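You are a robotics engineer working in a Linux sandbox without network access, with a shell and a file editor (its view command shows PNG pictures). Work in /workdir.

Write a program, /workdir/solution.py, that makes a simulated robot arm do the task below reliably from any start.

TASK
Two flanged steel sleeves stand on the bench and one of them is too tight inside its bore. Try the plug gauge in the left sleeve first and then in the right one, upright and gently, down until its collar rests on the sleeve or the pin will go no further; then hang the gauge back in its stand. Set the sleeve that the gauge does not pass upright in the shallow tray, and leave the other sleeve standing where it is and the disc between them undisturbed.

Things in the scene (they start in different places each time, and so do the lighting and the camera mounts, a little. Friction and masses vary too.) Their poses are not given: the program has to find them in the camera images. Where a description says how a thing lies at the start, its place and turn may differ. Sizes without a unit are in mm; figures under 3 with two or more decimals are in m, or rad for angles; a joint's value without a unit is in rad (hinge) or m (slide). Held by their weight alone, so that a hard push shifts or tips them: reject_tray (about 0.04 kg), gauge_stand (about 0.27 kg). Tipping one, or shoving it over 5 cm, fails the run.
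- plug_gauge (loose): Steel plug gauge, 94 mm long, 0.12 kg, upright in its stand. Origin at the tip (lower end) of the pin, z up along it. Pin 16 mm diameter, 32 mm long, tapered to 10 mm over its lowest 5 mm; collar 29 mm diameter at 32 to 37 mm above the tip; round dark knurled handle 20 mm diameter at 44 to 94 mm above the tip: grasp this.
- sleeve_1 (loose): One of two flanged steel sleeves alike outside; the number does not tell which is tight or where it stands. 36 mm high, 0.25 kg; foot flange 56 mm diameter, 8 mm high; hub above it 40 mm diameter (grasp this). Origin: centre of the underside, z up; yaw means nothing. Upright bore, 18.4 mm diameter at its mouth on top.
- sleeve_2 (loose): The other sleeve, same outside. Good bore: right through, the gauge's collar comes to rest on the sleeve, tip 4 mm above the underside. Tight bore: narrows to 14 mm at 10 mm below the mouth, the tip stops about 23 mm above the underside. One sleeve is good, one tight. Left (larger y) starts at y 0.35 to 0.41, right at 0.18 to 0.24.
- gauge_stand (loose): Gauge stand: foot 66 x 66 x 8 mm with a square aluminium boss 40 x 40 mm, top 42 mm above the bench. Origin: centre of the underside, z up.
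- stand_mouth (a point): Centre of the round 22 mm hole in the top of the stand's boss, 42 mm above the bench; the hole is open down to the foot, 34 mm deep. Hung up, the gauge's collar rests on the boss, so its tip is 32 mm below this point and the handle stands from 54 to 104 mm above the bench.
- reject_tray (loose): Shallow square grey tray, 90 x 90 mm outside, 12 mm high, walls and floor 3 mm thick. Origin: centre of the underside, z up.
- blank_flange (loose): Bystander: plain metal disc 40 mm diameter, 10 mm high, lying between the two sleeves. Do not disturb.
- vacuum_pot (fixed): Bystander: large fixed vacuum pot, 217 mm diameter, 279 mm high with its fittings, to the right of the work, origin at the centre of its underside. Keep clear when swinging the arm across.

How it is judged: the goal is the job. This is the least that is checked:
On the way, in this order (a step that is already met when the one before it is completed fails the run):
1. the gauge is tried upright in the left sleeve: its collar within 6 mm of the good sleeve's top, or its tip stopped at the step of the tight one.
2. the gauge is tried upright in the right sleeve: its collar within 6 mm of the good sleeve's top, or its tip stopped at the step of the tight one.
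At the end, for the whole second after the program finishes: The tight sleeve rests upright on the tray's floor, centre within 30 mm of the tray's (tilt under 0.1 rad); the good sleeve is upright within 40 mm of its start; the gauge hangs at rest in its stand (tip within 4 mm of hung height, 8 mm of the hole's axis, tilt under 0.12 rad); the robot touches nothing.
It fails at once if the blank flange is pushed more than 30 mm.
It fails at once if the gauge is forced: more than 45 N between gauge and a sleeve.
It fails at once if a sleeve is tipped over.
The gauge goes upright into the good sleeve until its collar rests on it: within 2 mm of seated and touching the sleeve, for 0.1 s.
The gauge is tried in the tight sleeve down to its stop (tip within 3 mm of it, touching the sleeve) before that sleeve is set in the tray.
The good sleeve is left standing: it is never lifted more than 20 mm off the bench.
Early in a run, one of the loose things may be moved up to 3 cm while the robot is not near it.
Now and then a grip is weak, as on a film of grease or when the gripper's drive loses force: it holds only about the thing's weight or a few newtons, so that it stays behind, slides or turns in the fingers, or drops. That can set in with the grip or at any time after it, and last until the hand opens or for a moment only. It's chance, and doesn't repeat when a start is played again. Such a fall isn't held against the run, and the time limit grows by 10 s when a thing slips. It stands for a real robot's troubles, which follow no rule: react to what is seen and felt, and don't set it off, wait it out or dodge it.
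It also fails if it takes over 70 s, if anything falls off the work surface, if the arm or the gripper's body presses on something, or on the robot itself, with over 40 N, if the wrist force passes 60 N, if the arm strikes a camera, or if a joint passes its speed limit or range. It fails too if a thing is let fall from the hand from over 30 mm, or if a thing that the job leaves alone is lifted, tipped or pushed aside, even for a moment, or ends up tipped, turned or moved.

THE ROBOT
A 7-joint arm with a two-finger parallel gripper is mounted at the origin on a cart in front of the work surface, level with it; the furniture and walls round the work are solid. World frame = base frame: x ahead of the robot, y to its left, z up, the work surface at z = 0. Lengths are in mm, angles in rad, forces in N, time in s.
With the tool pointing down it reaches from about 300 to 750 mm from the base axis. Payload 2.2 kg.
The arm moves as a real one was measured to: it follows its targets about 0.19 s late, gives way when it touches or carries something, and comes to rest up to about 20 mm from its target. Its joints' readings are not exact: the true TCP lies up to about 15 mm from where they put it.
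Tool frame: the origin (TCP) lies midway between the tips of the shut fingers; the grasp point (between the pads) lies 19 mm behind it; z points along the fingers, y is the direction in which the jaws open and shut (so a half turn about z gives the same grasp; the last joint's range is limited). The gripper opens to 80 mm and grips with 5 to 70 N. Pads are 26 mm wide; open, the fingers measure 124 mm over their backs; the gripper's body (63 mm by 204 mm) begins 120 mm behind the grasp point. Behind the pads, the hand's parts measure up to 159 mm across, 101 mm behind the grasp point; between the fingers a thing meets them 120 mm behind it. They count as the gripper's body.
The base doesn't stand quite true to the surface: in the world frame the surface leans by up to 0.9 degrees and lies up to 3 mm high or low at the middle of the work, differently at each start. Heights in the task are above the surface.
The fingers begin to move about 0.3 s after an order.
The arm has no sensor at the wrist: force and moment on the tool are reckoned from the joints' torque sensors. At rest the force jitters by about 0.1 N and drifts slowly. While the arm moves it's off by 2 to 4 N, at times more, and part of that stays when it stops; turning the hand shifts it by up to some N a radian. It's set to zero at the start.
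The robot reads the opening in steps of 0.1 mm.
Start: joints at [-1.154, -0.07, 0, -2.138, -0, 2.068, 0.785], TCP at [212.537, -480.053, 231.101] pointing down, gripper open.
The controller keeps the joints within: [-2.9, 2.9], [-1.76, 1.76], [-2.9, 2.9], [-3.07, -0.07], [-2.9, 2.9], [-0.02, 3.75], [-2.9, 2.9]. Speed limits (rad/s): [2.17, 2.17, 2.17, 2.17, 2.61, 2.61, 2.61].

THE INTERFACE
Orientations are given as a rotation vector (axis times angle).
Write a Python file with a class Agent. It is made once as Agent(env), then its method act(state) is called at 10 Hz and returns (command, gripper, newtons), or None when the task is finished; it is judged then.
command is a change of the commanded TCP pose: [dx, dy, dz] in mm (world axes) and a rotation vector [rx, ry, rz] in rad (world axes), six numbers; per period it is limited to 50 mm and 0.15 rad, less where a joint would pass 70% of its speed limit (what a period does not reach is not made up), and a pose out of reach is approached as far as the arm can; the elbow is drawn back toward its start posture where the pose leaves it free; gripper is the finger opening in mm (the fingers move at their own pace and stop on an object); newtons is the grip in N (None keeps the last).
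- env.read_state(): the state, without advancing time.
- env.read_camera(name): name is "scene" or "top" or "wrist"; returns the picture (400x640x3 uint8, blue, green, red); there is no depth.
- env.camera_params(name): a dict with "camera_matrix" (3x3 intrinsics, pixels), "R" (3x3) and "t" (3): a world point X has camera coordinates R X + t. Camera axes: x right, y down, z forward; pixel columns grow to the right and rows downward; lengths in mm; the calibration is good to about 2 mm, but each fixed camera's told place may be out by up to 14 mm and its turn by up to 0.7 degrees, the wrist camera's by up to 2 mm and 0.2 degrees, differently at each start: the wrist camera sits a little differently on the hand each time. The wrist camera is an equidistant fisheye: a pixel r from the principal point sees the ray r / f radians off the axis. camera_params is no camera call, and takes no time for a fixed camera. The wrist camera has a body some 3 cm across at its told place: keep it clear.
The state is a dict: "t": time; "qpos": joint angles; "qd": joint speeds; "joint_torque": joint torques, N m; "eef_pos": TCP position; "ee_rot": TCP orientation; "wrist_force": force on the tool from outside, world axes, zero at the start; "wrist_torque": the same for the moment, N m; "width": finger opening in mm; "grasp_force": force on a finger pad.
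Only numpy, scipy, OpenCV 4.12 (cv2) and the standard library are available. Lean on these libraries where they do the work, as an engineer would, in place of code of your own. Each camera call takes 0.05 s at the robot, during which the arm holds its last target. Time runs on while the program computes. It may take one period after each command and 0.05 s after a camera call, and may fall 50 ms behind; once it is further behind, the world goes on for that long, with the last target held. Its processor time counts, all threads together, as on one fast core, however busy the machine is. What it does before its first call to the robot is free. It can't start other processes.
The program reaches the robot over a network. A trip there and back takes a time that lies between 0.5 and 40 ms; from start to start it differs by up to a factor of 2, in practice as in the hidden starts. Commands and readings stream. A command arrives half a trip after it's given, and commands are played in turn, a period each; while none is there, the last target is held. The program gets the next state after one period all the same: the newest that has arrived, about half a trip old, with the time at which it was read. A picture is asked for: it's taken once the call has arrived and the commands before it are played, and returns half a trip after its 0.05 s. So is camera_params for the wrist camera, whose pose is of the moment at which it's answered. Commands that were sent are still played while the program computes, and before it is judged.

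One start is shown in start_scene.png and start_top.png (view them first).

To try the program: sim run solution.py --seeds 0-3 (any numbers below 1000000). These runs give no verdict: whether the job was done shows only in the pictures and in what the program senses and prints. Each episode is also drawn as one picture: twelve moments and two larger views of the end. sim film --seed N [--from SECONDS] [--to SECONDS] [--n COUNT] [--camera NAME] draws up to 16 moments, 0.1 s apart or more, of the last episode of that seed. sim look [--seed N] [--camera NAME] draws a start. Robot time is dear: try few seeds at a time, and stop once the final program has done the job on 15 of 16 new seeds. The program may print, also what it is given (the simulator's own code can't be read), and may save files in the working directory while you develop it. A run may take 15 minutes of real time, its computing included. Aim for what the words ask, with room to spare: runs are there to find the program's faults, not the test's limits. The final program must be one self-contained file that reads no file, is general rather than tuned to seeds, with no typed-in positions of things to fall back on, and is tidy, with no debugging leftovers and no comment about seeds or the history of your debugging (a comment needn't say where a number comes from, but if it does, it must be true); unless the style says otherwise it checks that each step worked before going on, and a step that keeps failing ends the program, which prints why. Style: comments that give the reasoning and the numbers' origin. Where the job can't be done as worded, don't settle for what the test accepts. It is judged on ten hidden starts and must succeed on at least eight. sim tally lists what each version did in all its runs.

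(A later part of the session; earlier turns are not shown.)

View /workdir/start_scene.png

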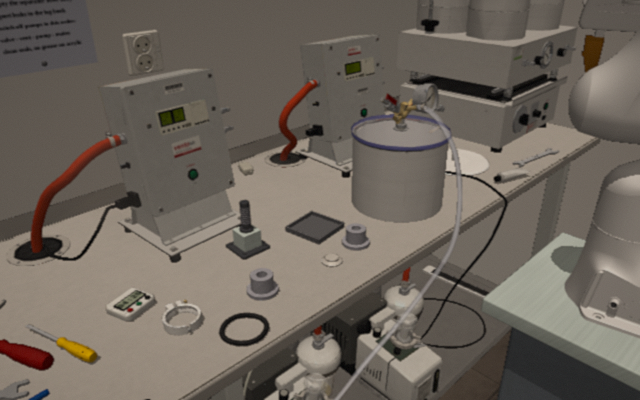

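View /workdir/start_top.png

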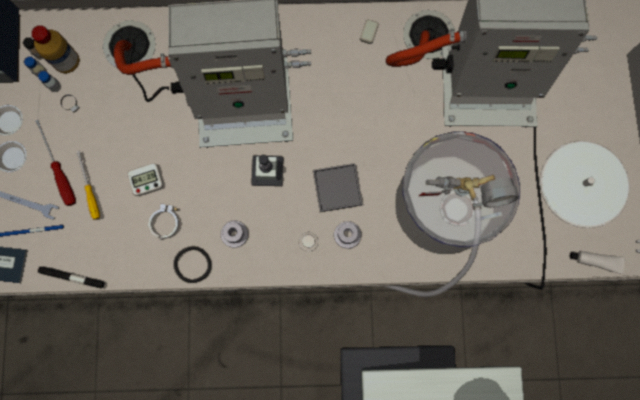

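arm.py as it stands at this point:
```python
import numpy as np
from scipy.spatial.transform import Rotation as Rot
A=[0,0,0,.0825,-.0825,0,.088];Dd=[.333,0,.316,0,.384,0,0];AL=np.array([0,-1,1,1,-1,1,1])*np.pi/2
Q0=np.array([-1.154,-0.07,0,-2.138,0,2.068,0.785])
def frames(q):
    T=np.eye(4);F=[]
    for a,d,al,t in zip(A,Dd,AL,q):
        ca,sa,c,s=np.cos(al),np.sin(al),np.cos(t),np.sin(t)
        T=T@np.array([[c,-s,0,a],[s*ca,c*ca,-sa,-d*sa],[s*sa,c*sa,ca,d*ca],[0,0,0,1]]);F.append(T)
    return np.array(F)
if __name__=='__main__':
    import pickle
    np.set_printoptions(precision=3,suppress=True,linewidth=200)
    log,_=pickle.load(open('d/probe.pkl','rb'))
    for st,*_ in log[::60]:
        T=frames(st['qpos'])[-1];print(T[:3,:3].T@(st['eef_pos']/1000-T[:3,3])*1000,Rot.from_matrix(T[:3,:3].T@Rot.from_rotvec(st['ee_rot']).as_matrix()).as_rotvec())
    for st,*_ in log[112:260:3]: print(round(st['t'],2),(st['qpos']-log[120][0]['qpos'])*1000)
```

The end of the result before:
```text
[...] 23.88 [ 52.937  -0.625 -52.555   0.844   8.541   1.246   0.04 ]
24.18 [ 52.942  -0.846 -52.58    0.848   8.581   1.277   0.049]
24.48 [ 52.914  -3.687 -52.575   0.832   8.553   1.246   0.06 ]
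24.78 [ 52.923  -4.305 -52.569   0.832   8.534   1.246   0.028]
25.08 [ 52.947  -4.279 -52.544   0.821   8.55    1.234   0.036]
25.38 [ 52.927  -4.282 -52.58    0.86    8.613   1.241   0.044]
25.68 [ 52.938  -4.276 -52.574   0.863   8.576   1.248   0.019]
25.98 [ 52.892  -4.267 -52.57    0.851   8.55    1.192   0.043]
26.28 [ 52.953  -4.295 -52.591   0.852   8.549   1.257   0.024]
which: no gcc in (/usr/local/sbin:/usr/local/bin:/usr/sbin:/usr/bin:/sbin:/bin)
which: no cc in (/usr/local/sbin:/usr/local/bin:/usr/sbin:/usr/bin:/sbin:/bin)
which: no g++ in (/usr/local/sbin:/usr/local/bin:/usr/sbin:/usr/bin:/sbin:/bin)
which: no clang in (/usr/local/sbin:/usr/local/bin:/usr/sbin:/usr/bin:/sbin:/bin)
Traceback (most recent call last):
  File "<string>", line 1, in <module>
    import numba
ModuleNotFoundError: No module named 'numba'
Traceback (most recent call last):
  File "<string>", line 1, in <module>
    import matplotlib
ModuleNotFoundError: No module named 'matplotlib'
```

```bash
cd /workdir; cat >> arm.py <<'E'
TT=np.eye(4);TT[:3,:3]=Rot.from_rotvec([0,0,-np.pi/4]).as_matrix();TT[2,3]=.3123
def jac(F,p,n=7):
    z=F[:,:3,2];J=np.vstack([np.cross(z,p-F[:,:3,3]).T,z.T]);J[:,n:]=0;return J
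def fk(q):
    F=frames(q);T=F[-1]@TT;return T[:3,3],T[:3,:3],jac(F,T[:3,3]),F
MS=[4.97,.647,3.23,3.59,1.23,1.67,.735+1.0];CM=[[0,0,-.05],[0,-.03,0],[.0275,.039,-.0665],[-.053,.104,.027],[-.012,.041,-.038],[.06,-.014,-.01],[0,0,.12]];IN=[.01,.015,.03,.025,.025,.004,.006]
def mass(F):
    M=np.zeros((7,7))
    for i in range(7):
        J=jac(F,F[i,:3,:3]@CM[i]+F[i,:3,3],i+1);M+=MS[i]*J[:3].T@J[:3]+IN[i]*J[3:].T@J[3:]
    return M
def ik(q,p,R,rate):
    for k in range(3):
        x,M,J,_=fk(q);e=np.r_[p-x,Rot.from_matrix(R@M.T).as_rotvec()];P=np.linalg.pinv(J)
        q=q+P@e+(rate*(np.eye(7)-P@J)@(Q0-q) if k==0 else 0)
    return q
E
cat > fit.py <<'E'
import pickle,numpy as np,sys
from arm import *
from scipy.optimize import least_squares
np.set_printoptions(precision=3,suppress=True,linewidth=200)
log,_=pickle.load(open('d/probe.pkl','rb'))
t=np.array([l[0]['t'] for l in log]);q=np.array([l[0]['qpos'] for l in log])
# the time a command is given = just before the next state's period
tc=np.r_[t[1:]-.1,t[-1]]
dt=.01;ts=np.arange(0,t[-1],dt)
G=[fk(x) for x in q];Ms=[mass(g[3]) for g in G]
Kq=np.array([40,30,50,25,35,25,10.]);Dq=np.array([4,6,5,5,3,2,1.])
def cmds(rate):
    c=q[0];o=[]
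    for st,p,r,w in log: c=ik(c,p/1000,Rot.from_rotvec(r).as_matrix(),rate);o.append(c)
    return np.array(o)
def sim(P,qc):
    n=len(P);x=np.tile(q[0],(n,1));v=0*x;out=[]
    kx,kr,dx,dr,sk,sd,delay,arma,zoff=P[:,:9].T;f=P[:,9:16];b=P[:,16:23]
    T=np.ravel(np.c_[tc,tc+.0999]);Q=np.stack([np.vstack([q[0],qc[:-1]]),qc],1).reshape(-1,7)
    C=np.stack([np.stack([np.interp(ts-d,T,Q[:,j]) for j in range(7)],1) for d in delay],1)
    last=-1
    for k,tt in enumerate(ts):
        i=min(np.searchsorted(t,tt),len(t)-1)
        if i!=last:
            J=G[i][2];J=jac(G[i][3],G[i][3][-1,:3,3]+.107*G[i][3][-1,:3,2]);a=J[:3].T@J[:3];c=J[3:].T@J[3:];last=i
            K=kx[:,None,None]*a+kr[:,None,None]*c+sk[:,None,None]*np.diag(Kq);D=dx[:,None,None]*a+dr[:,None,None]*c+sd[:,None,None]*np.diag(Dq)
            M=Ms[i]+arma[:,None,None]*np.eye(7);H=M+dt*D
        r=np.einsum('nij,nj->ni',M,v)+dt*(np.einsum('nij,nj->ni',K,C[k]-x)+b)
        for it in range(3):
            for j in range(7):
                s=r[:,j]-np.einsum('nj,nj->n',H[:,j],v)+H[:,j,j]*v[:,j]
                v[:,j]=np.sign(s)*np.maximum(abs(s)-dt*f[:,j],0)/H[:,j,j]
        x=x+dt*v;out.append(x)
    out=np.array(out);return out[np.minimum((t/dt).round().astype(int),len(ts)-1)]
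Js=np.array([g[2] for g in G])*np.array([1000]*3+[200]*3)[:,None]
def res(P,qc):
    e=sim(P,qc)-q[:,None];return np.concatenate([np.einsum('tij,tnj->nti',Js,e),e.transpose(1,0,2)*50],2).reshape(len(P),-1)
p0=np.r_[400,15,37,2,1,1,.02,.1,0,[1,1,1,1,.5,.4,.3],np.zeros(7)];sc=np.r_[100,5,10,1,.3,.3,.03,.1,1,[.3]*14]
rate=float(sys.argv[1]);qc=cmds(rate)
def jf(p):
    r=res(np.vstack([p,p+np.diag(sc*.03)]),qc);return ((r[1:]-r[0])/(sc*.03)[:,None]).T
s=least_squares(lambda p:res(p[None],qc)[0],p0,jf,x_scale=sc,loss='soft_l1',max_nfev=20,bounds=(np.r_[np.zeros(8),-9,np.zeros(7),[-3]*7],np.inf))
print(rate,s.cost,s.x,np.median(abs(s.fun.reshape(-1,13)),0),s.fun.reshape(-1,13).std(0));np.save(f'd/fit{rate}.npy',s.x)
E
for r in 0.02 0.05 0.1 0.2; do OMP_NUM_THREADS=1 python3 fit.py $r & done; wait
```

```text
0.05 37050.086705833965 [26.462  1.172  9.065  1.426  0.807  0.034  0.001  0.18  -0.     0.163  3.372  0.53   2.429  2.209  0.306  0.278  1.319 -2.953 -2.764 -0.703  2.091  1.569 -0.627] [ 2.112  2.172  2.985  0.884  2.041  0.936 37.981  0.449 39.217  0.26  18.206  0.578 12.198] [ 8.228 10.248 15.903  6.218  8.854  4.247 13.985  2.772 14.859  2.     8.493  2.007  6.073]
0.2 39208.20576233285 [39.187  4.361 14.423  1.537  0.502  0.177  0.001  0.016  0.     0.024  2.926  0.051  2.225  1.595  0.086  0.232  1.353 -2.997 -2.984  0.743  1.724  1.846 -0.374] [ 1.451  1.716  3.012  1.469  3.59   1.095 36.331  0.842 37.552  0.955 17.155  1.325 11.318] [15.785  8.876 22.004  7.374 12.241  3.06  13.989  3.477 15.004  3.097  7.855  2.682  5.49 ]
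0.1 38041.71435271208 [27.679  3.055 11.393  1.558  0.633  0.108  0.     0.09   0.83   0.082  2.861  0.203  2.08   1.727  0.203  0.24   1.437 -2.928 -2.994  0.041  1.933  1.844 -0.478] [ 2.099  2.454  2.753  1.373  2.082  1.029 37.275  0.552 38.621  0.445 17.938  0.739 12.053] [10.048 10.067 18.023  7.017 10.626  3.498 14.031  3.069 15.032  2.214  8.328  2.368  5.834]
0.02 36735.70566313222 [29.123  0.732  6.406  1.315  0.884  0.003  0.002  0.007 -0.     0.873  3.787  1.135  2.27   2.161  0.413  0.301  1.364 -2.867 -2.999 -0.515  2.384  1.455 -0.646] [ 3.106  3.52   2.987  2.077  2.26   1.036 36.523  0.504 37.717  0.367 17.095  0.867 11.   ] [ 8.321  9.98  17.336  7.068  8.794  4.403 13.347  2.537 14.342  1.643  8.675  1.95   6.033]
```

```bash
cd /workdir; sed -i 's/@(Q0-q) if/@((Q0-q)*[0,1,1,1,1,1,0]) if/' arm.py; for r in 0.03 0.06 0.1 0.2; do OMP_NUM_THREADS=1 python3 fit.py $r & done; wait
```

```text
0.2 1157.510392101829 [406.153  11.8    40.475   1.548   0.808   0.948   0.088   0.045  -8.951   0.551   1.106   0.277   1.009   0.518   0.744   0.326  -0.69    1.08    0.605  -0.648  -0.074  -0.107   0.014] [0.425 0.506 0.133 0.407 0.462 0.445 0.377 0.02  0.392 0.018 0.257 0.024 0.133] [0.555 0.937 0.555 0.642 0.617 0.565 2.73  0.233 2.615 0.108 0.678 0.127 0.588]
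0.06 446.16952476231455 [401.221  11.175  37.558   1.51    0.962   1.032   0.094   0.     -0.001   0.566   1.165   0.75    1.01    0.711   0.823   0.394   0.197   1.05   -0.478  -0.574   0.13   -0.078  -0.099] [0.175 0.174 0.275 0.195 0.17  0.304 0.201 0.024 0.209 0.011 0.057 0.007 0.069] [0.488 0.506 0.467 0.457 0.259 0.337 1.211 0.095 1.199 0.079 0.337 0.058 0.256]
0.1 268.69326731782945 [394.507   8.693  36.682   1.212   1.007   1.169   0.088   0.045   0.      0.836   1.134   0.75    1.036   0.673   0.808   0.316  -0.306   1.036   0.176  -0.513  -0.001  -0.065  -0.031] [0.166 0.135 0.215 0.157 0.205 0.29  0.324 0.012 0.324 0.009 0.108 0.023 0.04 ] [0.413 0.366 0.389 0.286 0.32  0.348 0.751 0.132 0.771 0.092 0.202 0.063 0.147]
0.03 2065.6732207160276 [651.092 132.622  69.478  19.967   0.093   0.221   0.089   0.     23.767   0.087   1.263   0.036   0.71    1.975   0.946   0.286   1.236   3.029   0.487  -2.685   0.309  -1.651  -1.341] [0.843 0.57  0.728 0.392 0.628 0.605 1.174 0.053 1.174 0.043 0.275 0.132 0.272] [1.384 1.258 1.405 0.864 0.885 1.899 3.331 0.25  3.176 0.203 0.743 0.203 0.767]
```

```bash
cd /workdir; cat > osim.py <<'E'
import numpy as np
from arm import *
Kq=np.array([40,30,50,25,35,25,10.]);Dq=np.array([4,6,5,5,3,2,1.])
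def down(a): return (Rot.from_euler('z',a)*Rot.from_rotvec([np.pi,0,0]))
class Sim:
    def __init__(s,rng,p,a):
        q=np.array([.5,.2,0,-2,0,2.2,-1.])
        for i in range(15): q=ik(q,p/1000,down(a).as_matrix(),.3)
        s.q=q.copy();s.v=0*q;s.c=[q.copy()]*3;s.p=p.copy();s.R=down(a)
        s.f=np.array([.8,1.13,.75,1.04,.67,.81,.32])*rng.uniform(.7,1.4,7);s.b=np.array([0,1,0,-.5,0,0,0])*rng.uniform(-1,1.5);s.delay=rng.uniform(.08,.11)
    def state(s):
        x,R,J,F=fk(s.q);return dict(eef_pos=x*1000,ee_rot=Rot.from_matrix(R).as_rotvec(),qpos=s.q.copy(),qd=s.v.copy())
    def step(s,c):
        s.p=s.p+c[:3];s.R=Rot.from_rotvec(c[3:])*s.R
        s.c=s.c[1:]+[ik(s.c[-1],s.p/1000,s.R.as_matrix(),.1)] if len(s.c)==4 else s.c+[ik(s.c[-1],s.p/1000,s.R.as_matrix(),.1)]
        F=frames(s.q);J=jac(F,F[-1,:3,3]+.107*F[-1,:3,2]);a=J[:3].T@J[:3];r=J[3:].T@J[3:]
        K=395*a+8.7*r+np.diag(Kq);dt=.0125;M=mass(F)+.045*np.eye(7);H=M+dt*(36.7*a+1.2*r+1.17*np.diag(Dq));v=s.v
        for k in range(8):
            u=2+(k*dt-s.delay)/.1;i=int(u);C=s.c[i]+(s.c[i+1]-s.c[i])*(u-i)
            r=M@v+dt*(K@(C-s.q)+s.b)
            for it in range(3):
                for j in range(7):
                    x=r[j]-H[j]@v+H[j,j]*v[j];v[j]=np.sign(x)*max(abs(x)-dt*s.f[j],0)/H[j,j]
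            s.q=s.q+dt*v
E
cat > ctl.py <<'E'
import numpy as np,sys
from osim import *
from multiprocessing import Pool
np.set_printoptions(precision=2,suppress=True,linewidth=200)
FR=np.array([.8,1.1,.75,1.0,.67,.8,.32])
def trial(P,seed,verbose=False):
    kp,ki,kf,e0,kv,lag,ff=P
    rng=np.random.default_rng(seed);rp=lambda:np.array([rng.uniform(400,580),rng.uniform(180,410),120]);p0=rp();p1=rp();a0=rng.uniform(1.9,3);a1=a0+rng.uniform(-.4,.4)
    S=Sim(rng,p0,a0);ref=[]
    def seg(a,b,n):
        for i in range(1,n+1): u=i/n;ref.append(a+(b-a)*u*u*(3-2*u))
    A0=np.r_[p0,a0];A1=np.r_[p1,a1];A2=A1+[*rng.normal(0,8,2),-10,0];A3=A2-[0,0,45,0]
    seg(A0,A1,14);seg(A1,A1,6);seg(A1,A2,4);seg(A2,A2,8);seg(A2,A3,16);seg(A3,A3,4)
    I=np.zeros(6);cp=p0.copy();cR=down(a0);E=[];R=lambda k:ref[int(np.clip(k,0,len(ref)-1))] if k>=0 else A0
    for k in range(len(ref)):
        st=S.state();l=int(lag);y=R(k-l)+(R(k-l-1)-R(k-l))*(lag-l);Rm=Rot.from_rotvec(st['ee_rot'])
        e=np.r_[y[:3]-st['eef_pos'],(down(y[3])*Rm.inv()).as_rotvec()]
        x,_,J,F=fk(st['qpos']);Jf=jac(F,F[-1,:3,3]+.107*F[-1,:3,2]);K=395*Jf[:3].T@Jf[:3]+8.7*Jf[3:].T@Jf[3:]+np.diag(Kq)
        J=J*np.array([1000]*3+[1]*3)[:,None];Pi=np.linalg.pinv(J)
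        d=R(k)-R(k-1);vr=np.r_[d[:3],0,0,d[3]]
        fric=J@np.linalg.solve(K,FR*np.clip(kf*np.tanh(Pi@e/e0)+ff*np.tanh(Pi@vr/.002),-1.2,1.2))
        I+=ki*np.clip(e,-np.r_[4,4,4,.02,.02,.02],np.r_[4,4,4,.02,.02,.02])
        dl=R(k-2)-R(k-3)
        o=kp*e+I+fric+kv*(np.r_[dl[:3],0,0,dl[3]]-J@st['qd']*.1)
        p=R(k)[:3]+o[:3];Rc=Rot.from_rotvec(o[3:])*down(R(k)[3])
        S.step(np.r_[p-cp,(Rc*cR.inv()).as_rotvec()]);cp=p;cR=Rc
        tip=st['eef_pos']+Rm.apply([0,0,50])-(y[:3]-[0,0,50]);E.append(np.r_[tip,np.degrees(e[3:])])
    E=np.array(E)
    if verbose: print(E)
    return E
def score(a):
    E=np.array([trial(a,s) for s in range(10)]);lat=np.hypot(E[...,0],E[...,1])
    return np.sqrt((lat[:,30:]**2).mean()),lat[:,30:].max(),np.sqrt((E[:,30:,2]**2).mean()),np.sqrt((E[:,30:,3:5]**2).mean()),np.sqrt((lat[:,18:21]**2).mean()),abs(np.diff(E[:,18:21,:3],axis=1)).mean()
if __name__=='__main__':
    L=[(0,0,0,1,0,3,0),(0,.25,0,1,0,3,0),(.5,.3,0,1,0,3,0),(.7,.5,0,1,0,3,0),(1,.4,0,1,.5,3,0),(1,.6,0,1,1,3,0),(.3,.2,0,1,0,3,1),(.5,.3,0,1,0,3,.8),(.3,.15,.6,.003,0,3,.8),(.3,.2,.5,.002,0,3,.8),(.3,.2,.5,.002,.5,3,.8),(.3,.2,.8,.002,.5,3,.8),(.3,.2,.8,.004,.5,3,.8),(.3,.2,.8,.004,.5,2.5,.8),(.3,.2,.8,.004,.5,3.5,.8),(0,.2,.6,.002,0.3,3,.6)]
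    for a,r in zip(L,Pool(4).map(score,L)): print(a,np.array(r))
E
OMP_NUM_THREADS=1 python3 ctl.py
```

```text
(0, 0, 0, 1, 0, 3, 0) [ 5.51 10.47  3.99  0.72  3.04  0.09]
(0, 0.25, 0, 1, 0, 3, 0) [2.3  4.95 1.96 0.21 6.46 0.21]
(0.5, 0.3, 0, 1, 0, 3, 0) [1.77 4.74 2.12 0.15 3.88 0.21]
(0.7, 0.5, 0, 1, 0, 3, 0) [ 4.4  12.22  3.1   0.36  4.15  1.32]
(1, 0.4, 0, 1, 0.5, 3, 0) [2.71 6.92 2.46 0.26 3.48 1.14]
(1, 0.6, 0, 1, 1, 3, 0) [ 3.83 10.48  2.95  0.28  5.16  2.19]
(0.3, 0.2, 0, 1, 0, 3, 1) [1.46 3.78 0.89 0.16 4.27 0.17]
(0.5, 0.3, 0, 1, 0, 3, 0.8) [1.67 4.97 1.23 0.19 4.37 0.17]
(0.3, 0.15, 0.6, 0.003, 0, 3, 0.8) [2.34 5.2  1.39 0.23 2.9  0.27]
(0.3, 0.2, 0.5, 0.002, 0, 3, 0.8) [2.39 5.26 1.62 0.23 2.99 0.33]
(0.3, 0.2, 0.5, 0.002, 0.5, 3, 0.8) [2.21 4.79 1.48 0.21 2.75 0.3 ]
(0.3, 0.2, 0.8, 0.002, 0.5, 3, 0.8) [2.42 5.78 1.85 0.24 2.34 0.54]
(0.3, 0.2, 0.8, 0.004, 0.5, 3, 0.8) [2.31 5.94 1.67 0.24 2.44 0.42]
(0.3, 0.2, 0.8, 0.004, 0.5, 2.5, 0.8) [2.03 5.68 2.07 0.21 4.48 0.29]
(0.3, 0.2, 0.8, 0.004, 0.5, 3.5, 0.8) [2.25 5.42 1.34 0.24 2.27 0.52]
(0, 0.2, 0.6, 0.002, 0.3, 3, 0.6) [2.27 5.73 1.63 0.22 3.13 0.22]
```

```bash
cd /workdir; cat > ctl.py <<'E'
import numpy as np,sys
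from osim import *
from multiprocessing import Pool
np.set_printoptions(precision=2,suppress=True,linewidth=200)
FR=np.array([.8,1.1,.75,1.0,.67,.8,.32])
def trial(P,seed,verbose=False):
    kp,ki,kf,e0,pred,lag,ff,dith,gate,ec,lead=P
    rng=np.random.default_rng(seed);rp=lambda:np.array([rng.uniform(400,580),rng.uniform(180,410),120]);p0=rp();p1=rp();a0=rng.uniform(1.9,3);a1=a0+rng.uniform(-.4,.4)
    S=Sim(rng,p0,a0);ref=[]
    def seg(a,b,n):
        for i in range(1,n+1): u=i/n;ref.append(a+(b-a)*u*u*(3-2*u))
    A0=np.r_[p0,a0];A1=np.r_[p1,a1];A2=A1+[*rng.normal(0,8,2),-10,0];A3=A2-[0,0,45,0]
    seg(A0,A1,14);seg(A1,A1,6);seg(A1,A2,4);seg(A2,A2,8);seg(A2,A3,16);seg(A3,A3,4)
    I=np.zeros(7);cp=p0.copy();cR=down(a0);E=[];R=lambda k:ref[int(np.clip(k,0,len(ref)-1))] if k>=0 else A0
    def Rf(t): l=int(np.floor(t));return R(l)+(R(l+1)-R(l))*(t-l)
    for k in range(len(ref)):
        st=S.state();y=Rf(k-lag);Rm=Rot.from_rotvec(st['ee_rot'])
        e=np.r_[y[:3]-st['eef_pos'],(down(y[3])*Rm.inv()).as_rotvec()]
        x,_,J,F=fk(st['qpos']);Jf=jac(F,F[-1,:3,3]+.107*F[-1,:3,2]);K=395*Jf[:3].T@Jf[:3]+8.7*Jf[3:].T@Jf[3:]+np.diag(Kq)
        J=J*np.array([1000]*3+[1]*3)[:,None];Pi=np.linalg.pinv(J)
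        six=lambda d:np.r_[d[:3],0,0,d[3]]
        vr=six(Rf(k-lead)-Rf(k-1-lead));vy=six(Rf(k-lag+.5)-Rf(k-lag-.5))
        eq=Pi@(e+pred*(vy-J@st['qd']*.1))
        I+=ki*np.clip(eq,-ec,ec)/(1+(np.linalg.norm(vy[:3])*gate)**2)
        fric=np.linalg.solve(K,FR*(np.clip(kf*np.tanh(eq/e0)+ff*np.tanh(Pi@vr/.001),-1.2,1.2)+dith*(-1)**k*np.array([1,1,1,-1,1,1,1])))
        o=J@(kp*eq+I+fric)
        p=R(k)[:3]+o[:3];Rc=Rot.from_rotvec(o[3:])*down(R(k)[3])
        S.step(np.r_[p-cp,(Rc*cR.inv()).as_rotvec()]);cp=p;cR=Rc
        tip=st['eef_pos']+Rm.apply([0,0,50])-(y[:3]-[0,0,50]);E.append(np.r_[tip,np.degrees(e[3:])])
    E=np.array(E)
    if verbose: print(E)
    return E
def score(a,seeds=range(10)):
    E=np.array([trial(a,s) for s in seeds]);lat=np.hypot(E[...,0],E[...,1])
    return np.sqrt((lat[:,30:]**2).mean()),lat[:,30:].max(),np.sqrt((E[:,30:,2]**2).mean()),np.sqrt((E[:,30:,3:5]**2).mean()),np.sqrt((lat[:,18:21]**2).mean()),abs(np.diff(E[:,18:21,:3],axis=1)).mean()
if __name__=='__main__':
  for dith in (0,1):
    m=np.array([.4,.25,.3,.004,1,3,.7,dith*1.,.2,.01,.3]);sd=np.array([.3,.1,.2,.002,.6,.3,.3,.4*dith,.15,.005,.5]);rng=np.random.default_rng(0)
    with Pool(4) as pool:
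      for g in range(9):
        L=abs(m+sd*rng.normal(size=(32,len(m))));r=np.array(pool.map(score,L));c=r@[1,.2,.3,0,.1,.5];i=np.argsort(c)[:7];m=L[i].mean(0);sd=.6*sd+.4*L[i].std(0)*1.2
      print(list(m.round(4)),np.array(score(m,range(20,50))))
E
time OMP_NUM_THREADS=1 python3 ctl.py
```

```text
[np.float64(0.2882), np.float64(0.136), np.float64(0.3067), np.float64(0.0016), np.float64(0.3529), np.float64(3.2226), np.float64(1.5124), np.float64(0.0), np.float64(0.1547), np.float64(0.0152), np.float64(0.3078)] [1.23 3.75 0.71 0.12 1.47 0.13]
[np.float64(0.3597), np.float64(0.1075), np.float64(0.2562), np.float64(0.0037), np.float64(0.8778), np.float64(3.4061), np.float64(0.7149), np.float64(1.064), np.float64(0.2312), np.float64(0.0163), np.float64(0.4356)] [1.08 3.38 0.8  0.1  1.04 0.15]

real	7m2.536s
user	25m44.769s
sys	0m0.272s
```

```bash
cd /workdir; python3 -c "
import cv2,numpy as np,pickle
_,p=pickle.load(open('d/probe.pkl','rb'))
def c(i,x,y,r=60): return cv2.resize(p[i][1][y-r:y+r,x-r:x+r],(480,480),interpolation=cv2.INTER_CUBIC)
m=np.vstack([np.hstack([c(2,275,255),c(2,335,300),c(3,242,140)]),np.hstack([c(3,322,215),c(5,340,220),c(8,320,220)])])
cv2.imwrite('m.png',m)
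print(p[2][1][100:110,420:430].reshape(-1,3).std(0),p[0][1][200:210,290:300].reshape(-1,3).std(0))
print(p[2][1][330,190],p[2][1][280,170],p[2][1][300,400])
"
```

View /workdir/m.png

```text
[0.89866568 0.62377881 0.93225533] [1.37753403 1.49586096 1.50332964]
[25 65 89] [ 30 106 149] [23 64 89]
```

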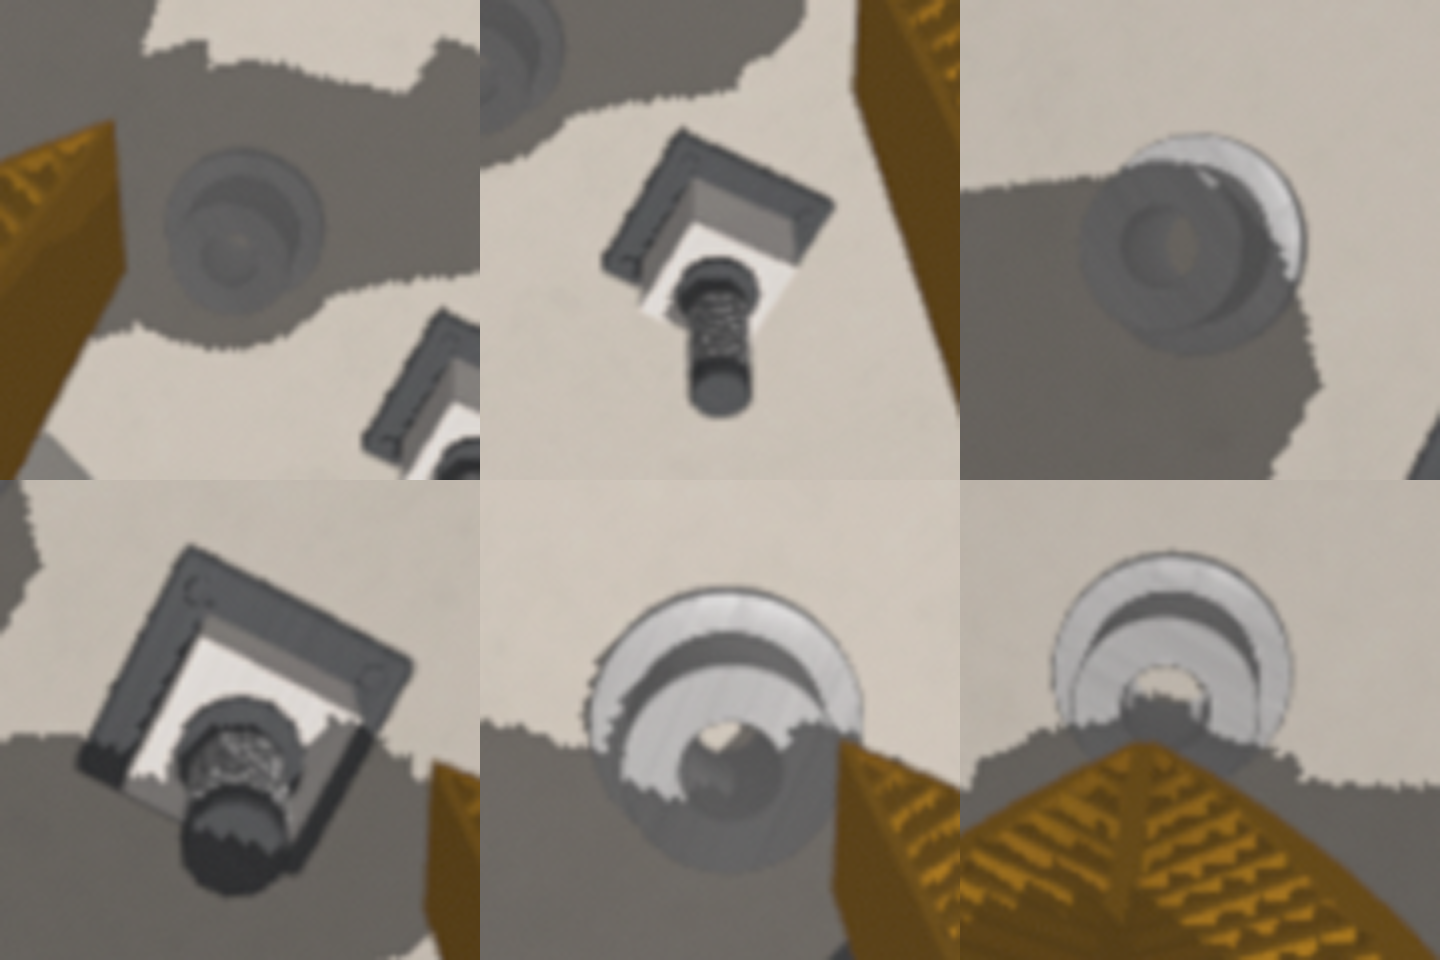

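```bash
cd /workdir; cat > p1_vision.py <<'E'
"""Gauge two sleeves with a plug gauge, hang the gauge up, and put the tight sleeve in the tray.

The top camera gives the rough layout. Every thing is then measured again with the wrist
camera just before it is handled, by fitting the edges of its known shape. The gauge in the
hand is measured with the same camera, so the errors of the camera mount and of the joint
readings cancel between pin and bore. Lengths are in mm, angles in rad, forces in N.
"""
from collections import namedtuple

import cv2
import numpy as np
from scipy.spatial.transform import Rotation as Rot

cv2.setNumThreads(1)
UP = np.array([0.0, 0.0, 1.0])

# ---------------------------------------------------------------- shapes (from the task text)

# A shape is a stack of upright pieces: round or square, half width, bottom, top. A hole is a
# piece of which only the upper rim is drawn.
Piece = namedtuple("Piece", "round half bottom top hole", defaults=[False])
SLEEVE = (Piece(True, 28, 0, 8), Piece(True, 20, 8, 36), Piece(True, 9.2, 0, 36, True))
STAND = (Piece(False, 33, 0, 8), Piece(False, 20, 8, 42))
EMPTY_STAND = STAND + (Piece(True, 11, 8, 42, True),)
TRAY = (Piece(False, 45, 0, 12), Piece(False, 42, 3, 12, True))
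DISC = (Piece(True, 20, 0, 5),)
GAUGE = (Piece(True, 8, 5, 32), Piece(True, 14.5, 32, 37), Piece(True, 10, 44, 94))
GAUGE_HEAD = GAUGE[1:]


class Pose(namedtuple("Pose", "p R")):
    """A rigid pose: position and scipy rotation."""

    def __mul__(self, other):
        return Pose(self.p + self.R.apply(other.p), self.R * other.R)

    def inv(self):
        return Pose(-self.R.inv().apply(self.p), self.R.inv())

    def moved(self, shift):
        return Pose(self.p + shift, self.R)

    @property
    def axis(self):
        return self.R.apply(UP)


def standing(p, yaw=0.0):
    return Pose(np.array(p, float), Rot.from_rotvec(yaw * UP))


def rim(piece, z, spacing):
    """Points and tangents round a piece at height z."""
    if piece.round:
        a = np.linspace(0, 2 * np.pi, max(12, int(2 * np.pi * piece.half / spacing)), endpoint=False)
        xy, tangent = piece.half * np.c_[np.cos(a), np.sin(a)], np.c_[-np.sin(a), np.cos(a)]
    else:
        s = np.linspace(-0.9, 0.9, int(2 * piece.half / spacing))[:, None]
        normals = np.array([[1, 0], [0, 1], [-1, 0], [0, -1]], float)
        along = np.roll(normals, -1, axis=0)
        xy = piece.half * np.vstack([n + s * t for n, t in zip(normals, along)])
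        tangent = np.repeat(along, len(s), axis=0)
    return np.c_[xy, np.full(len(xy), z)], np.c_[tangent, np.zeros(len(xy))]


def hidden(shape, points, eye):
    """Which points the shape hides from the eye; all in the shape's frame."""
    ray = eye - points
    ray /= np.linalg.norm(ray, axis=1, keepdims=True)
    steps = np.r_[1.0, 2.0, np.arange(3.5, 110, 2.5)]
    x, y, z = (points[:, None] + steps[:, None] * ray[:, None]).transpose(2, 0, 1)
    radius, box = np.hypot(x, y), np.maximum(abs(x), abs(y))
    inside = np.zeros(x.shape, bool)
    for piece in shape:
        if not piece.hole:
            inside |= ((radius if piece.round else box) < piece.half - 0.02) & (z > piece.bottom) & (z < piece.top)
    return inside.any(axis=1)


def edges(shape, pose, eye, spacing=2.5):
    """Points and tangents, in the shape's frame, of the edges that the eye can see."""
    eye = pose.R.inv().apply(eye - pose.p)
    parts = []
    for piece in shape:
        parts.append(rim(piece, piece.top, spacing))
        if piece.hole:
            continue
        parts.append(rim(piece, piece.bottom, spacing))
        distance = np.hypot(eye[0], eye[1])
        if piece.round and distance > 2 * piece.half:
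            # The two outlines of a cylinder, with fewer points where it is foreshortened.
            length = (piece.top - piece.bottom) * distance / np.linalg.norm(eye)
            z = np.linspace(piece.bottom, piece.top, int(length / spacing) + 2)[1:-1]
            for side in (-1, 1):
                a = np.arctan2(eye[1], eye[0]) + side * np.arccos(piece.half / distance)
                xy = np.tile(piece.half * np.array([np.cos(a), np.sin(a)]), (len(z), 1))
                parts.append((np.c_[xy, z], np.tile(UP, (len(z), 1))))
    points, tangents = (np.vstack(x) for x in zip(*parts))
    seen = ~hidden(shape, points, eye)
    return points[seen], tangents[seen]


# ---------------------------------------------------------------- vision

def sample(image, uv):
    uv = uv.astype(np.float32)
    return cv2.remap(image, uv[..., 0], uv[..., 1], cv2.INTER_LINEAR)


class View:
    """One picture with its camera, and the means to find known shapes in it."""

    FAINT = 0.02  # log-brightness step per pixel that counts as half an edge

    def __init__(self, image, params, wrist):
        self.image, self.wrist = image, wrist
        self.K, self.R, self.t = (np.array(params[k], float) for k in ("camera_matrix", "R", "t"))
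        self.eye = -self.R.T @ self.t
        # On a log scale an edge is as strong in the hand's shadow as outside it. Steel and
        # bench can be equally bright and differ only in hue, so hue is stretched.
        log = np.log(cv2.GaussianBlur(image.astype(np.float32), (0, 0), 0.7) + 20)
        log = cv2.transform(log, np.array([[0.33, 0.34, 0.33], [1.2, 0, -1.2], [-0.6, 1.2, -0.6]]))
        gx, gy = (cv2.Sobel(log, cv2.CV_32F, dx, 1 - dx, scale=1 / 8) for dx in (1, 0))
        total = np.ones((1, 3))
        xx, yy, xy = (cv2.transform(a * b, total) for a, b in ((gx, gx), (gy, gy), (gx, gy)))
        self.free = np.ones(image.shape[:2], np.float32)
        if wrist:  # the orange fingers hide what is behind them
            fingers = cv2.inRange(cv2.cvtColor(image, cv2.COLOR_BGR2HSV), (8, 120, 25), (32, 255, 255))
            self.free -= cv2.dilate(fingers, np.ones((5, 5), np.uint8)) / np.float32(255)
        self.tensor = cv2.merge([xx * self.free, yy * self.free, xy * self.free])
        # Edge direction as a doubled angle, so that light-to-dark equals dark-to-light, with
        # a strength that saturates, so that a hard shadow counts no more than a faint rim.
        norm = self.free / (xx + yy + self.FAINT ** 2)
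        self.direction = cv2.merge([(xx - yy) * norm, 2 * xy * norm])

    def project(self, points):
        c = points @ self.R.T + self.t
        if self.wrist:
            r = np.hypot(c[..., 0], c[..., 1]) + 1e-9
            scale = np.arctan2(r, c[..., 2]) / r
        else:
            scale = 1 / c[..., 2]
        return c[..., :2] * scale[..., None] * np.diag(self.K)[:2] + self.K[:2, 2]

    def normals(self, points, tangents):
        """Pixels of edge points, and the edges' unit normals in the picture."""
        uv = self.project(points)
        d = self.project(points + 0.1 * tangents) - uv
        return uv, d[..., ::-1] * (1, -1) / (np.linalg.norm(d, axis=-1, keepdims=True) + 1e-9)

    def agreement(self, uv, n):
        """+1 where the picture has an edge with normal n, -1 for one across it, 0 for none."""
        d = sample(self.direction, uv)
        return d[..., 0] * (n[..., 0] ** 2 - n[..., 1] ** 2) + d[..., 1] * 2 * n[..., 0] * n[..., 1]

    def scan(self, shape, pose, reach, step):
        """Edge agreement of the shape for a grid of sideways shifts: (scores, shifts)."""
        points, tangents = edges(shape, pose, self.eye, spacing=5.0)
        points = pose.p + pose.R.apply(points)
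        _, n = self.normals(points, pose.R.apply(tangents))
        x, y = (np.arange(-int(r / step), int(r / step) + 1) * step for r in np.broadcast_to(reach, 2))
        shifts = np.stack(np.meshgrid(x, y, [0.0], indexing="ij"), -1).reshape(-1, 3)
        # Over the size of one thing the projection is nearly linear in the point, so it is
        # worked out exactly only for the middle of the shape, with its local derivative.
        middle = points.mean(axis=0)
        centre = self.project(middle + shifts)
        slope = np.stack([self.project(middle + shifts + d) - self.project(middle + shifts - d)
                          for d in 10 * np.eye(3)], 1) / 20
        uv = centre.astype(np.float32)[:, None] + (points - middle).astype(np.float32) @ slope.astype(np.float32)
        return self.agreement(uv, n.astype(np.float32)).mean(axis=1), shifts

    def search(self, shape, poses, reach, step, keep=3):
        """The best few distinct placements among shifts of the given poses."""
        found = []
        for pose in poses:
            scores, shifts = self.scan(shape, pose, reach, step)
            for _ in range(keep):
                i = scores.argmax()
                found.append((scores[i], pose.moved(shifts[i])))
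                scores[np.linalg.norm(shifts - shifts[i], axis=1) < 2.5 * step] = -1
        return [pose for _, pose in sorted(found, key=lambda f: -f[0])[:keep]]

    def fit(self, shape, pose, sigma, cover=None):
        """Refine a pose on the picture's edges; returns (pose, score).

        sigma says how far the pose may be out in x, y, z and in turns about the world axes.
        cover is a (shape, pose) that stands in front. The score is the mean edge agreement.
        """
        sigma, start, x = np.array(sigma, float), pose, np.zeros(6)
        for reach in (4.0, 3.0, 2.0, 1.5, 1.5):
            if reach in (4.0, 2.0):
                local, local_tangents = edges(shape, pose, self.eye)
                if cover:
                    to_cover = cover[1].inv()
                    relative = to_cover * pose
                    clear = ~hidden(cover[0], relative.p + relative.R.apply(local),
                                    to_cover.p + to_cover.R.apply(self.eye))
                    local, local_tangents = local[clear], local_tangents[clear]
                if len(local) < 10:
                    return start, 0.0
            arms = pose.R.apply(local)
            uv, n = self.normals(pose.p + arms, pose.R.apply(local_tangents))
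            offset, weight = self.nearest_edges(uv, n, reach)
            motion = [np.tile(e, (len(arms), 1)) for e in np.eye(3)] + [np.cross(e, arms) for e in np.eye(3)]
            J = np.stack([((self.project(pose.p + arms + 1e-3 * m) - uv) * n).sum(1) * 1e3 for m in motion], 1) * sigma
            dx = np.zeros(6)
            for _ in range(4):  # reweighted least squares (Cauchy), with the start as a prior
                w = weight / (1 + ((offset - J @ dx) / (0.3 * reach)) ** 2)
                dx = np.linalg.solve(J.T @ (w[:, None] * J) + np.eye(6), J.T @ (w * offset) - x)
            x += dx
            pose = Pose(start.p + (x * sigma)[:3], Rot.from_rotvec((x * sigma)[3:]) * start.R)
        uv, n = self.normals(pose.p + pose.R.apply(local), pose.R.apply(local_tangents))
        # A shape that is mostly out of sight cannot score well.
        in_sight = max(sample(self.free, uv[None]).sum(), 0.5 * len(uv))
        return pose, float(self.agreement(uv[None], n[None]).sum() / in_sight)

    def nearest_edges(self, uv, n, reach):
        """Distance in pixels along each normal to the likeliest edge, and how sure that is."""
        step = 0.5
        s = np.arange(-reach - step, reach + 1.5 * step, step)
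        t = cv2.remap(self.tensor, *(uv[:, None] + s[:, None] * n[:, None]).astype(np.float32).transpose(2, 0, 1),
                      cv2.INTER_CUBIC)
        nx, ny = n[:, :1], n[:, 1:]
        along = np.maximum(t[..., 0] * nx ** 2 + t[..., 1] * ny ** 2 + 2 * t[..., 2] * nx * ny, 0)
        strength = (along / (abs(t[..., 0] + t[..., 1]) + self.FAINT ** 2))[:, 1:-1].clip(0, 1) ** 2
        before, here, after = along[:, :-2], along[:, 1:-1], along[:, 2:]
        strength *= (here > before) & (here >= after)
        best = np.arange(len(uv)), (strength * np.exp(-(s[1:-1] / reach) ** 2)).argmax(axis=1)
        shift = 0.5 * (after - before)[best] / np.maximum((2 * here - before - after)[best], 1e-12)
        return s[1:-1][best[1]] + step * shift.clip(-1, 1), strength[best]

    def find(self, shape, poses, reach, step, sigma, cover=None):
        """Search round the given poses and refine; returns the best (pose, score)."""
        return max((self.fit(shape, pose, sigma, cover) for pose in self.search(shape, poses, reach, step)),
                   key=lambda f: f[1])
E
cat > dv.py <<'E'
from p1_vision import *
import pickle,time
np.set_printoptions(precision=1,suppress=True,linewidth=200)
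def crop(v,shape,pose,r=60,S=360):
    P,_=edges(shape,pose,v.eye,3);uv=v.project(pose.p+pose.R.apply(P));c=uv.mean(0);k=S/2/r
    im=cv2.warpAffine(v.image,np.array([[k,0,S/2-k*c[0]],[0,k,S/2-k*c[1]]]),(S,S),flags=cv2.INTER_CUBIC)
    for u in (uv-c)*k+S/2: cv2.circle(im,(int(round(u[0])),int(round(u[1]))),1,(0,255,0),-1)
    return im
def sheet(ims,n=5,name='m.png'):
    ims=list(ims)
    while len(ims)%n: ims.append(ims[0]*0)
    cv2.imwrite(name,np.vstack([np.hstack(ims[i:i+n]) for i in range(0,len(ims),n)]))
E
cat > t1.py <<'E'
from dv import *
_,pics=pickle.load(open('d/probe.pkl','rb'));out=[]
HUNG=STAND+tuple(p._replace(bottom=p.bottom+10,top=p.top+10) for p in GAUGE_HEAD)
ys=np.arange(0,np.pi/2-.01,np.pi/24)
for i,(n,im,c,st) in enumerate(pics):
    if i==1: continue
    t=time.time();v=View(im,c,n=='wrist');print(i,'view',time.time()-t)
    for nm,sh,p,yy in (('L',SLEEVE,[429,408,0],[0]),('R',SLEEVE,[485,196,0],[0]),('st',HUNG,[595,197,0],ys),('tr',TRAY,[530,385,0],ys),('disc',DISC,[384,328,0],[0])):
        t=time.time();po,s=v.find(sh,[standing(p,y) for y in yy],45,2.5,[10,10,8 if i else .1,0,0,.1]);print('  ',nm,po.p,np.degrees(po.R.as_rotvec()[2]).round(1),round(s,2),round(time.time()-t,3))
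        if i in(0,2,3,5,8): out.append(crop(v,sh,po,60 if i else 35))
sheet(out)
E
python3 t1.py
```

View /workdir/m.png

```text
0 view 0.036043643951416016
   L [434.6 412.3   0. ] 0.0 0.71 0.03
   R [490.8 201.3  -0. ] 0.0 0.7 0.028
   st [601.1 202.7  -0. ] 15.4 0.82 0.132
   tr [547.  391.9   0. ] 6.5 0.86 0.132
   disc [398.5 336.6   0. ] -0.0 0.37 0.021
2 view 0.06475472450256348
   L [445.2 411.5  10. ] 0.0 0.7 0.036
   R [495.2 190.4   6.4] 0.0 0.57 0.029
   st [611.  188.9  -4.9] 16.6 0.82 0.137
   tr [547.7 381.4   4.3] 7.9 0.84 0.131
   disc [394.  317.9   1.4] 0.0 0.3 0.018
3 view 0.024575471878051758
   L [474.6 380.8  -0.1] -0.0 0.17 0.033
   R [491.1 188.3   4.4] -0.0 0.67 0.03
   st [602.5 191.7  -0.2] 17.0 0.86 0.136
   tr [545.7 378.7   3.1] 8.0 0.9 0.144
   disc [388.3 316.    1.5] 0.0 0.57 0.02
4 view 0.02498459815979004
   L [446.  418.4   6.6] 0.0 0.71 0.029
   R [497.8 191.1   4.4] -0.0 0.81 0.03
   st [617.6 186.2  -4. ] 15.9 0.58 0.161
   tr [549.  384.8  -4.6] 11.4 0.66 0.123
   disc [339.6 350.    1.8] 0.0 0.33 0.019
5 view 0.011085271835327148
   L [445.2 419.2   5.2] 0.0 0.76 0.033
   R [497.2 191.7   4.4] 0.0 0.8 0.033
   st [556.6 191.7  -0.1] 26.2 0.12 0.187
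   tr [546.1 386.6  -0.5] 13.2 0.6 0.138
   disc [349.3 340.8  -0.4] -0.0 0.29 0.022
6 view 0.03136920928955078
   L [445.3 418.9   4.1] 0.0 0.73 0.032
   R [505.6 238.   -0.4] -0.0 0.1 0.032
   st [556.8 244.   -3.6] 45.7 0.28 0.189
   tr [550.8 390.6   3. ] 7.9 0.49 0.128
   disc [423.4 368.9  -0.1] -0.0 0.31 0.019
7 view 0.011776924133300781
   L [446.1 418.8   1.5] 0.0 0.75 0.03
   R [521.1 213.    0.5] -0.0 0.08 0.03
   st [551.7 211.2   0.1] 41.2 0.14 0.181
   tr [547.8 389.2  -1.6] 7.9 0.62 0.133
   disc [354.2 335.5   2.3] 0.0 0.25 0.019
8 view 0.013958454132080078
   L [475.2 380.6  -1.8] 0.0 0.1 0.035
   R [489.3 193.6  10.7] -0.0 0.71 0.032
   st [602.9 195.2  -1.2] 16.9 0.84 0.144
   tr [540.9 383.2   2.2] 8.1 0.89 0.155
   disc [385.9 320.    2.8] 0.0 0.48 0.02
```

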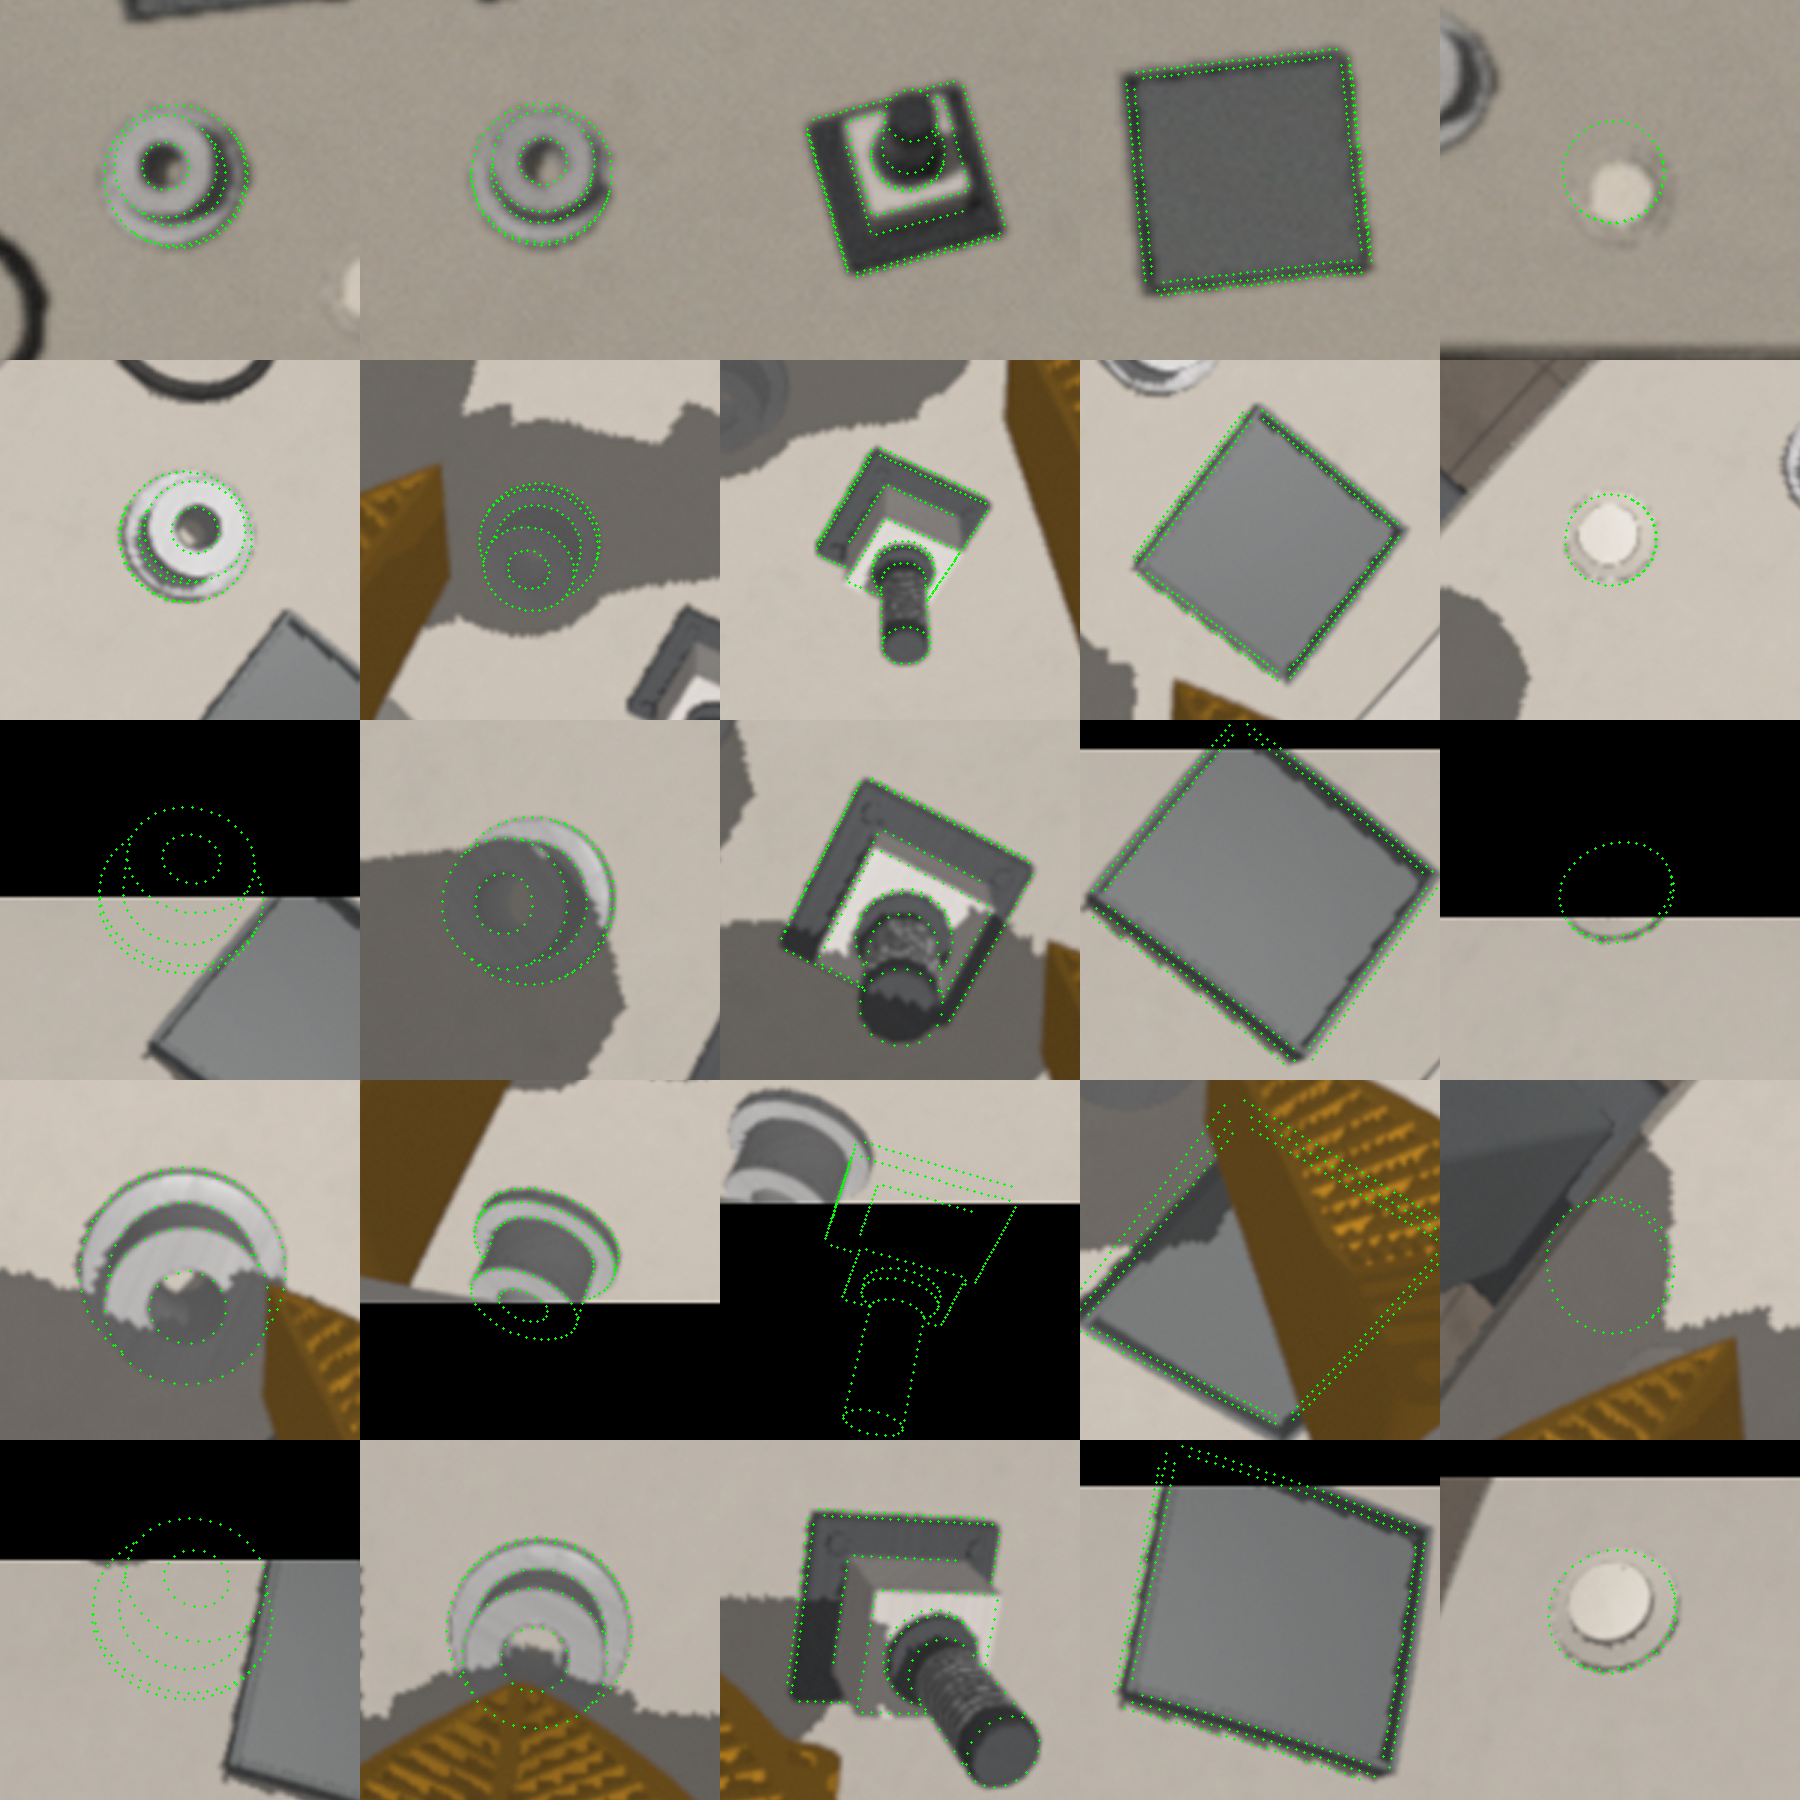

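```bash
cd /workdir; python3 - <<'E'
s=open('p1_vision.py').read()
a=s.index("        # On a log scale an edge");b=s.index("        self.free = np.ones")
s=s[:a]+'''        # Steel and bench can be equally bright and differ only in hue, so hue is stretched.
        colour = cv2.transform(cv2.GaussianBlur(image.astype(np.float32), (0, 0), 0.6),
                               np.array([[0.33, 0.34, 0.33], [1.2, 0, -1.2], [-0.6, 1.2, -0.6]]))
        gx, gy = (cv2.Sobel(colour, cv2.CV_32F, dx, 1 - dx, scale=1 / 8) for dx in (1, 0))
        xx, yy, xy = (cv2.transform(a * b, np.ones((1, 3))) for a, b in ((gx, gx), (gy, gy), (gx, gy)))
        # Measured against the local brightness, an edge is as strong in the hand's shadow as outside it.
        self.faint = (self.FAINT * (cv2.blur(colour[..., 0], (5, 5)) + 20)) ** 2
'''+s[b:]
s=s.replace("(xx + yy + self.FAINT ** 2)","(xx + yy + self.faint)").replace("(abs(t[..., 0] + t[..., 1]) + self.FAINT ** 2)","(abs(t[..., 0] + t[..., 1]) + sample(self.faint, uv[:, None]) + 1e-6)")
s=s.replace("# log-brightness step per pixel","# relative change of brightness per pixel")
s=s.replace("DISC = (Piece(True, 20, 0, 5),)","DISC = (Piece(True, 20, 0, 4), Piece(True, 13, 4, 10))  # the step in it is as seen in the pictures")
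open('p1_vision.py','w').write(s)
E
python3 t1.py | grep -v " 0\.[0-4][0-9]* 0"
```

```text
0 view 0.12431049346923828
   st [601. 203.   0.] 15.6 0.83 0.204
   tr [547.2 391.3   0. ] 6.4 0.86 0.2
2 view 0.09072661399841309
   st [610.4 189.3  -2.9] 16.7 0.81 0.162
   tr [547.2 381.4   6.9] 8.2 0.82 0.194
3 view 0.0370631217956543
   st [602.1 192.1   2. ] 16.9 0.86 0.227
   tr [544.4 379.6   2. ] 8.0 0.86 0.22
4 view 0.04477429389953613
   L [445.9 418.7   7.8] -0.0 0.73 0.05
   R [497.4 192.3   5.6] -0.0 0.83 0.056
   st [616.  187.7  -2.2] 15.4 0.58 0.242
   tr [556.2 381.4  -7.1] 7.6 0.73 0.211
5 view 0.0182187557220459
   tr [555.9 385.3  -7.2] 7.7 0.65 0.298
6 view 0.03785061836242676
7 view 0.018989086151123047
   tr [547.7 389.2  -1.9] 7.8 0.59 0.16
8 view 0.021420955657958984
   st [603.  195.1  -0.8] 17.0 0.84 0.231
   tr [541.1 383.9   0.4] 7.9 0.9 0.251
   disc [382.5 323.9  -9. ] -0.0 0.62 0.051
```

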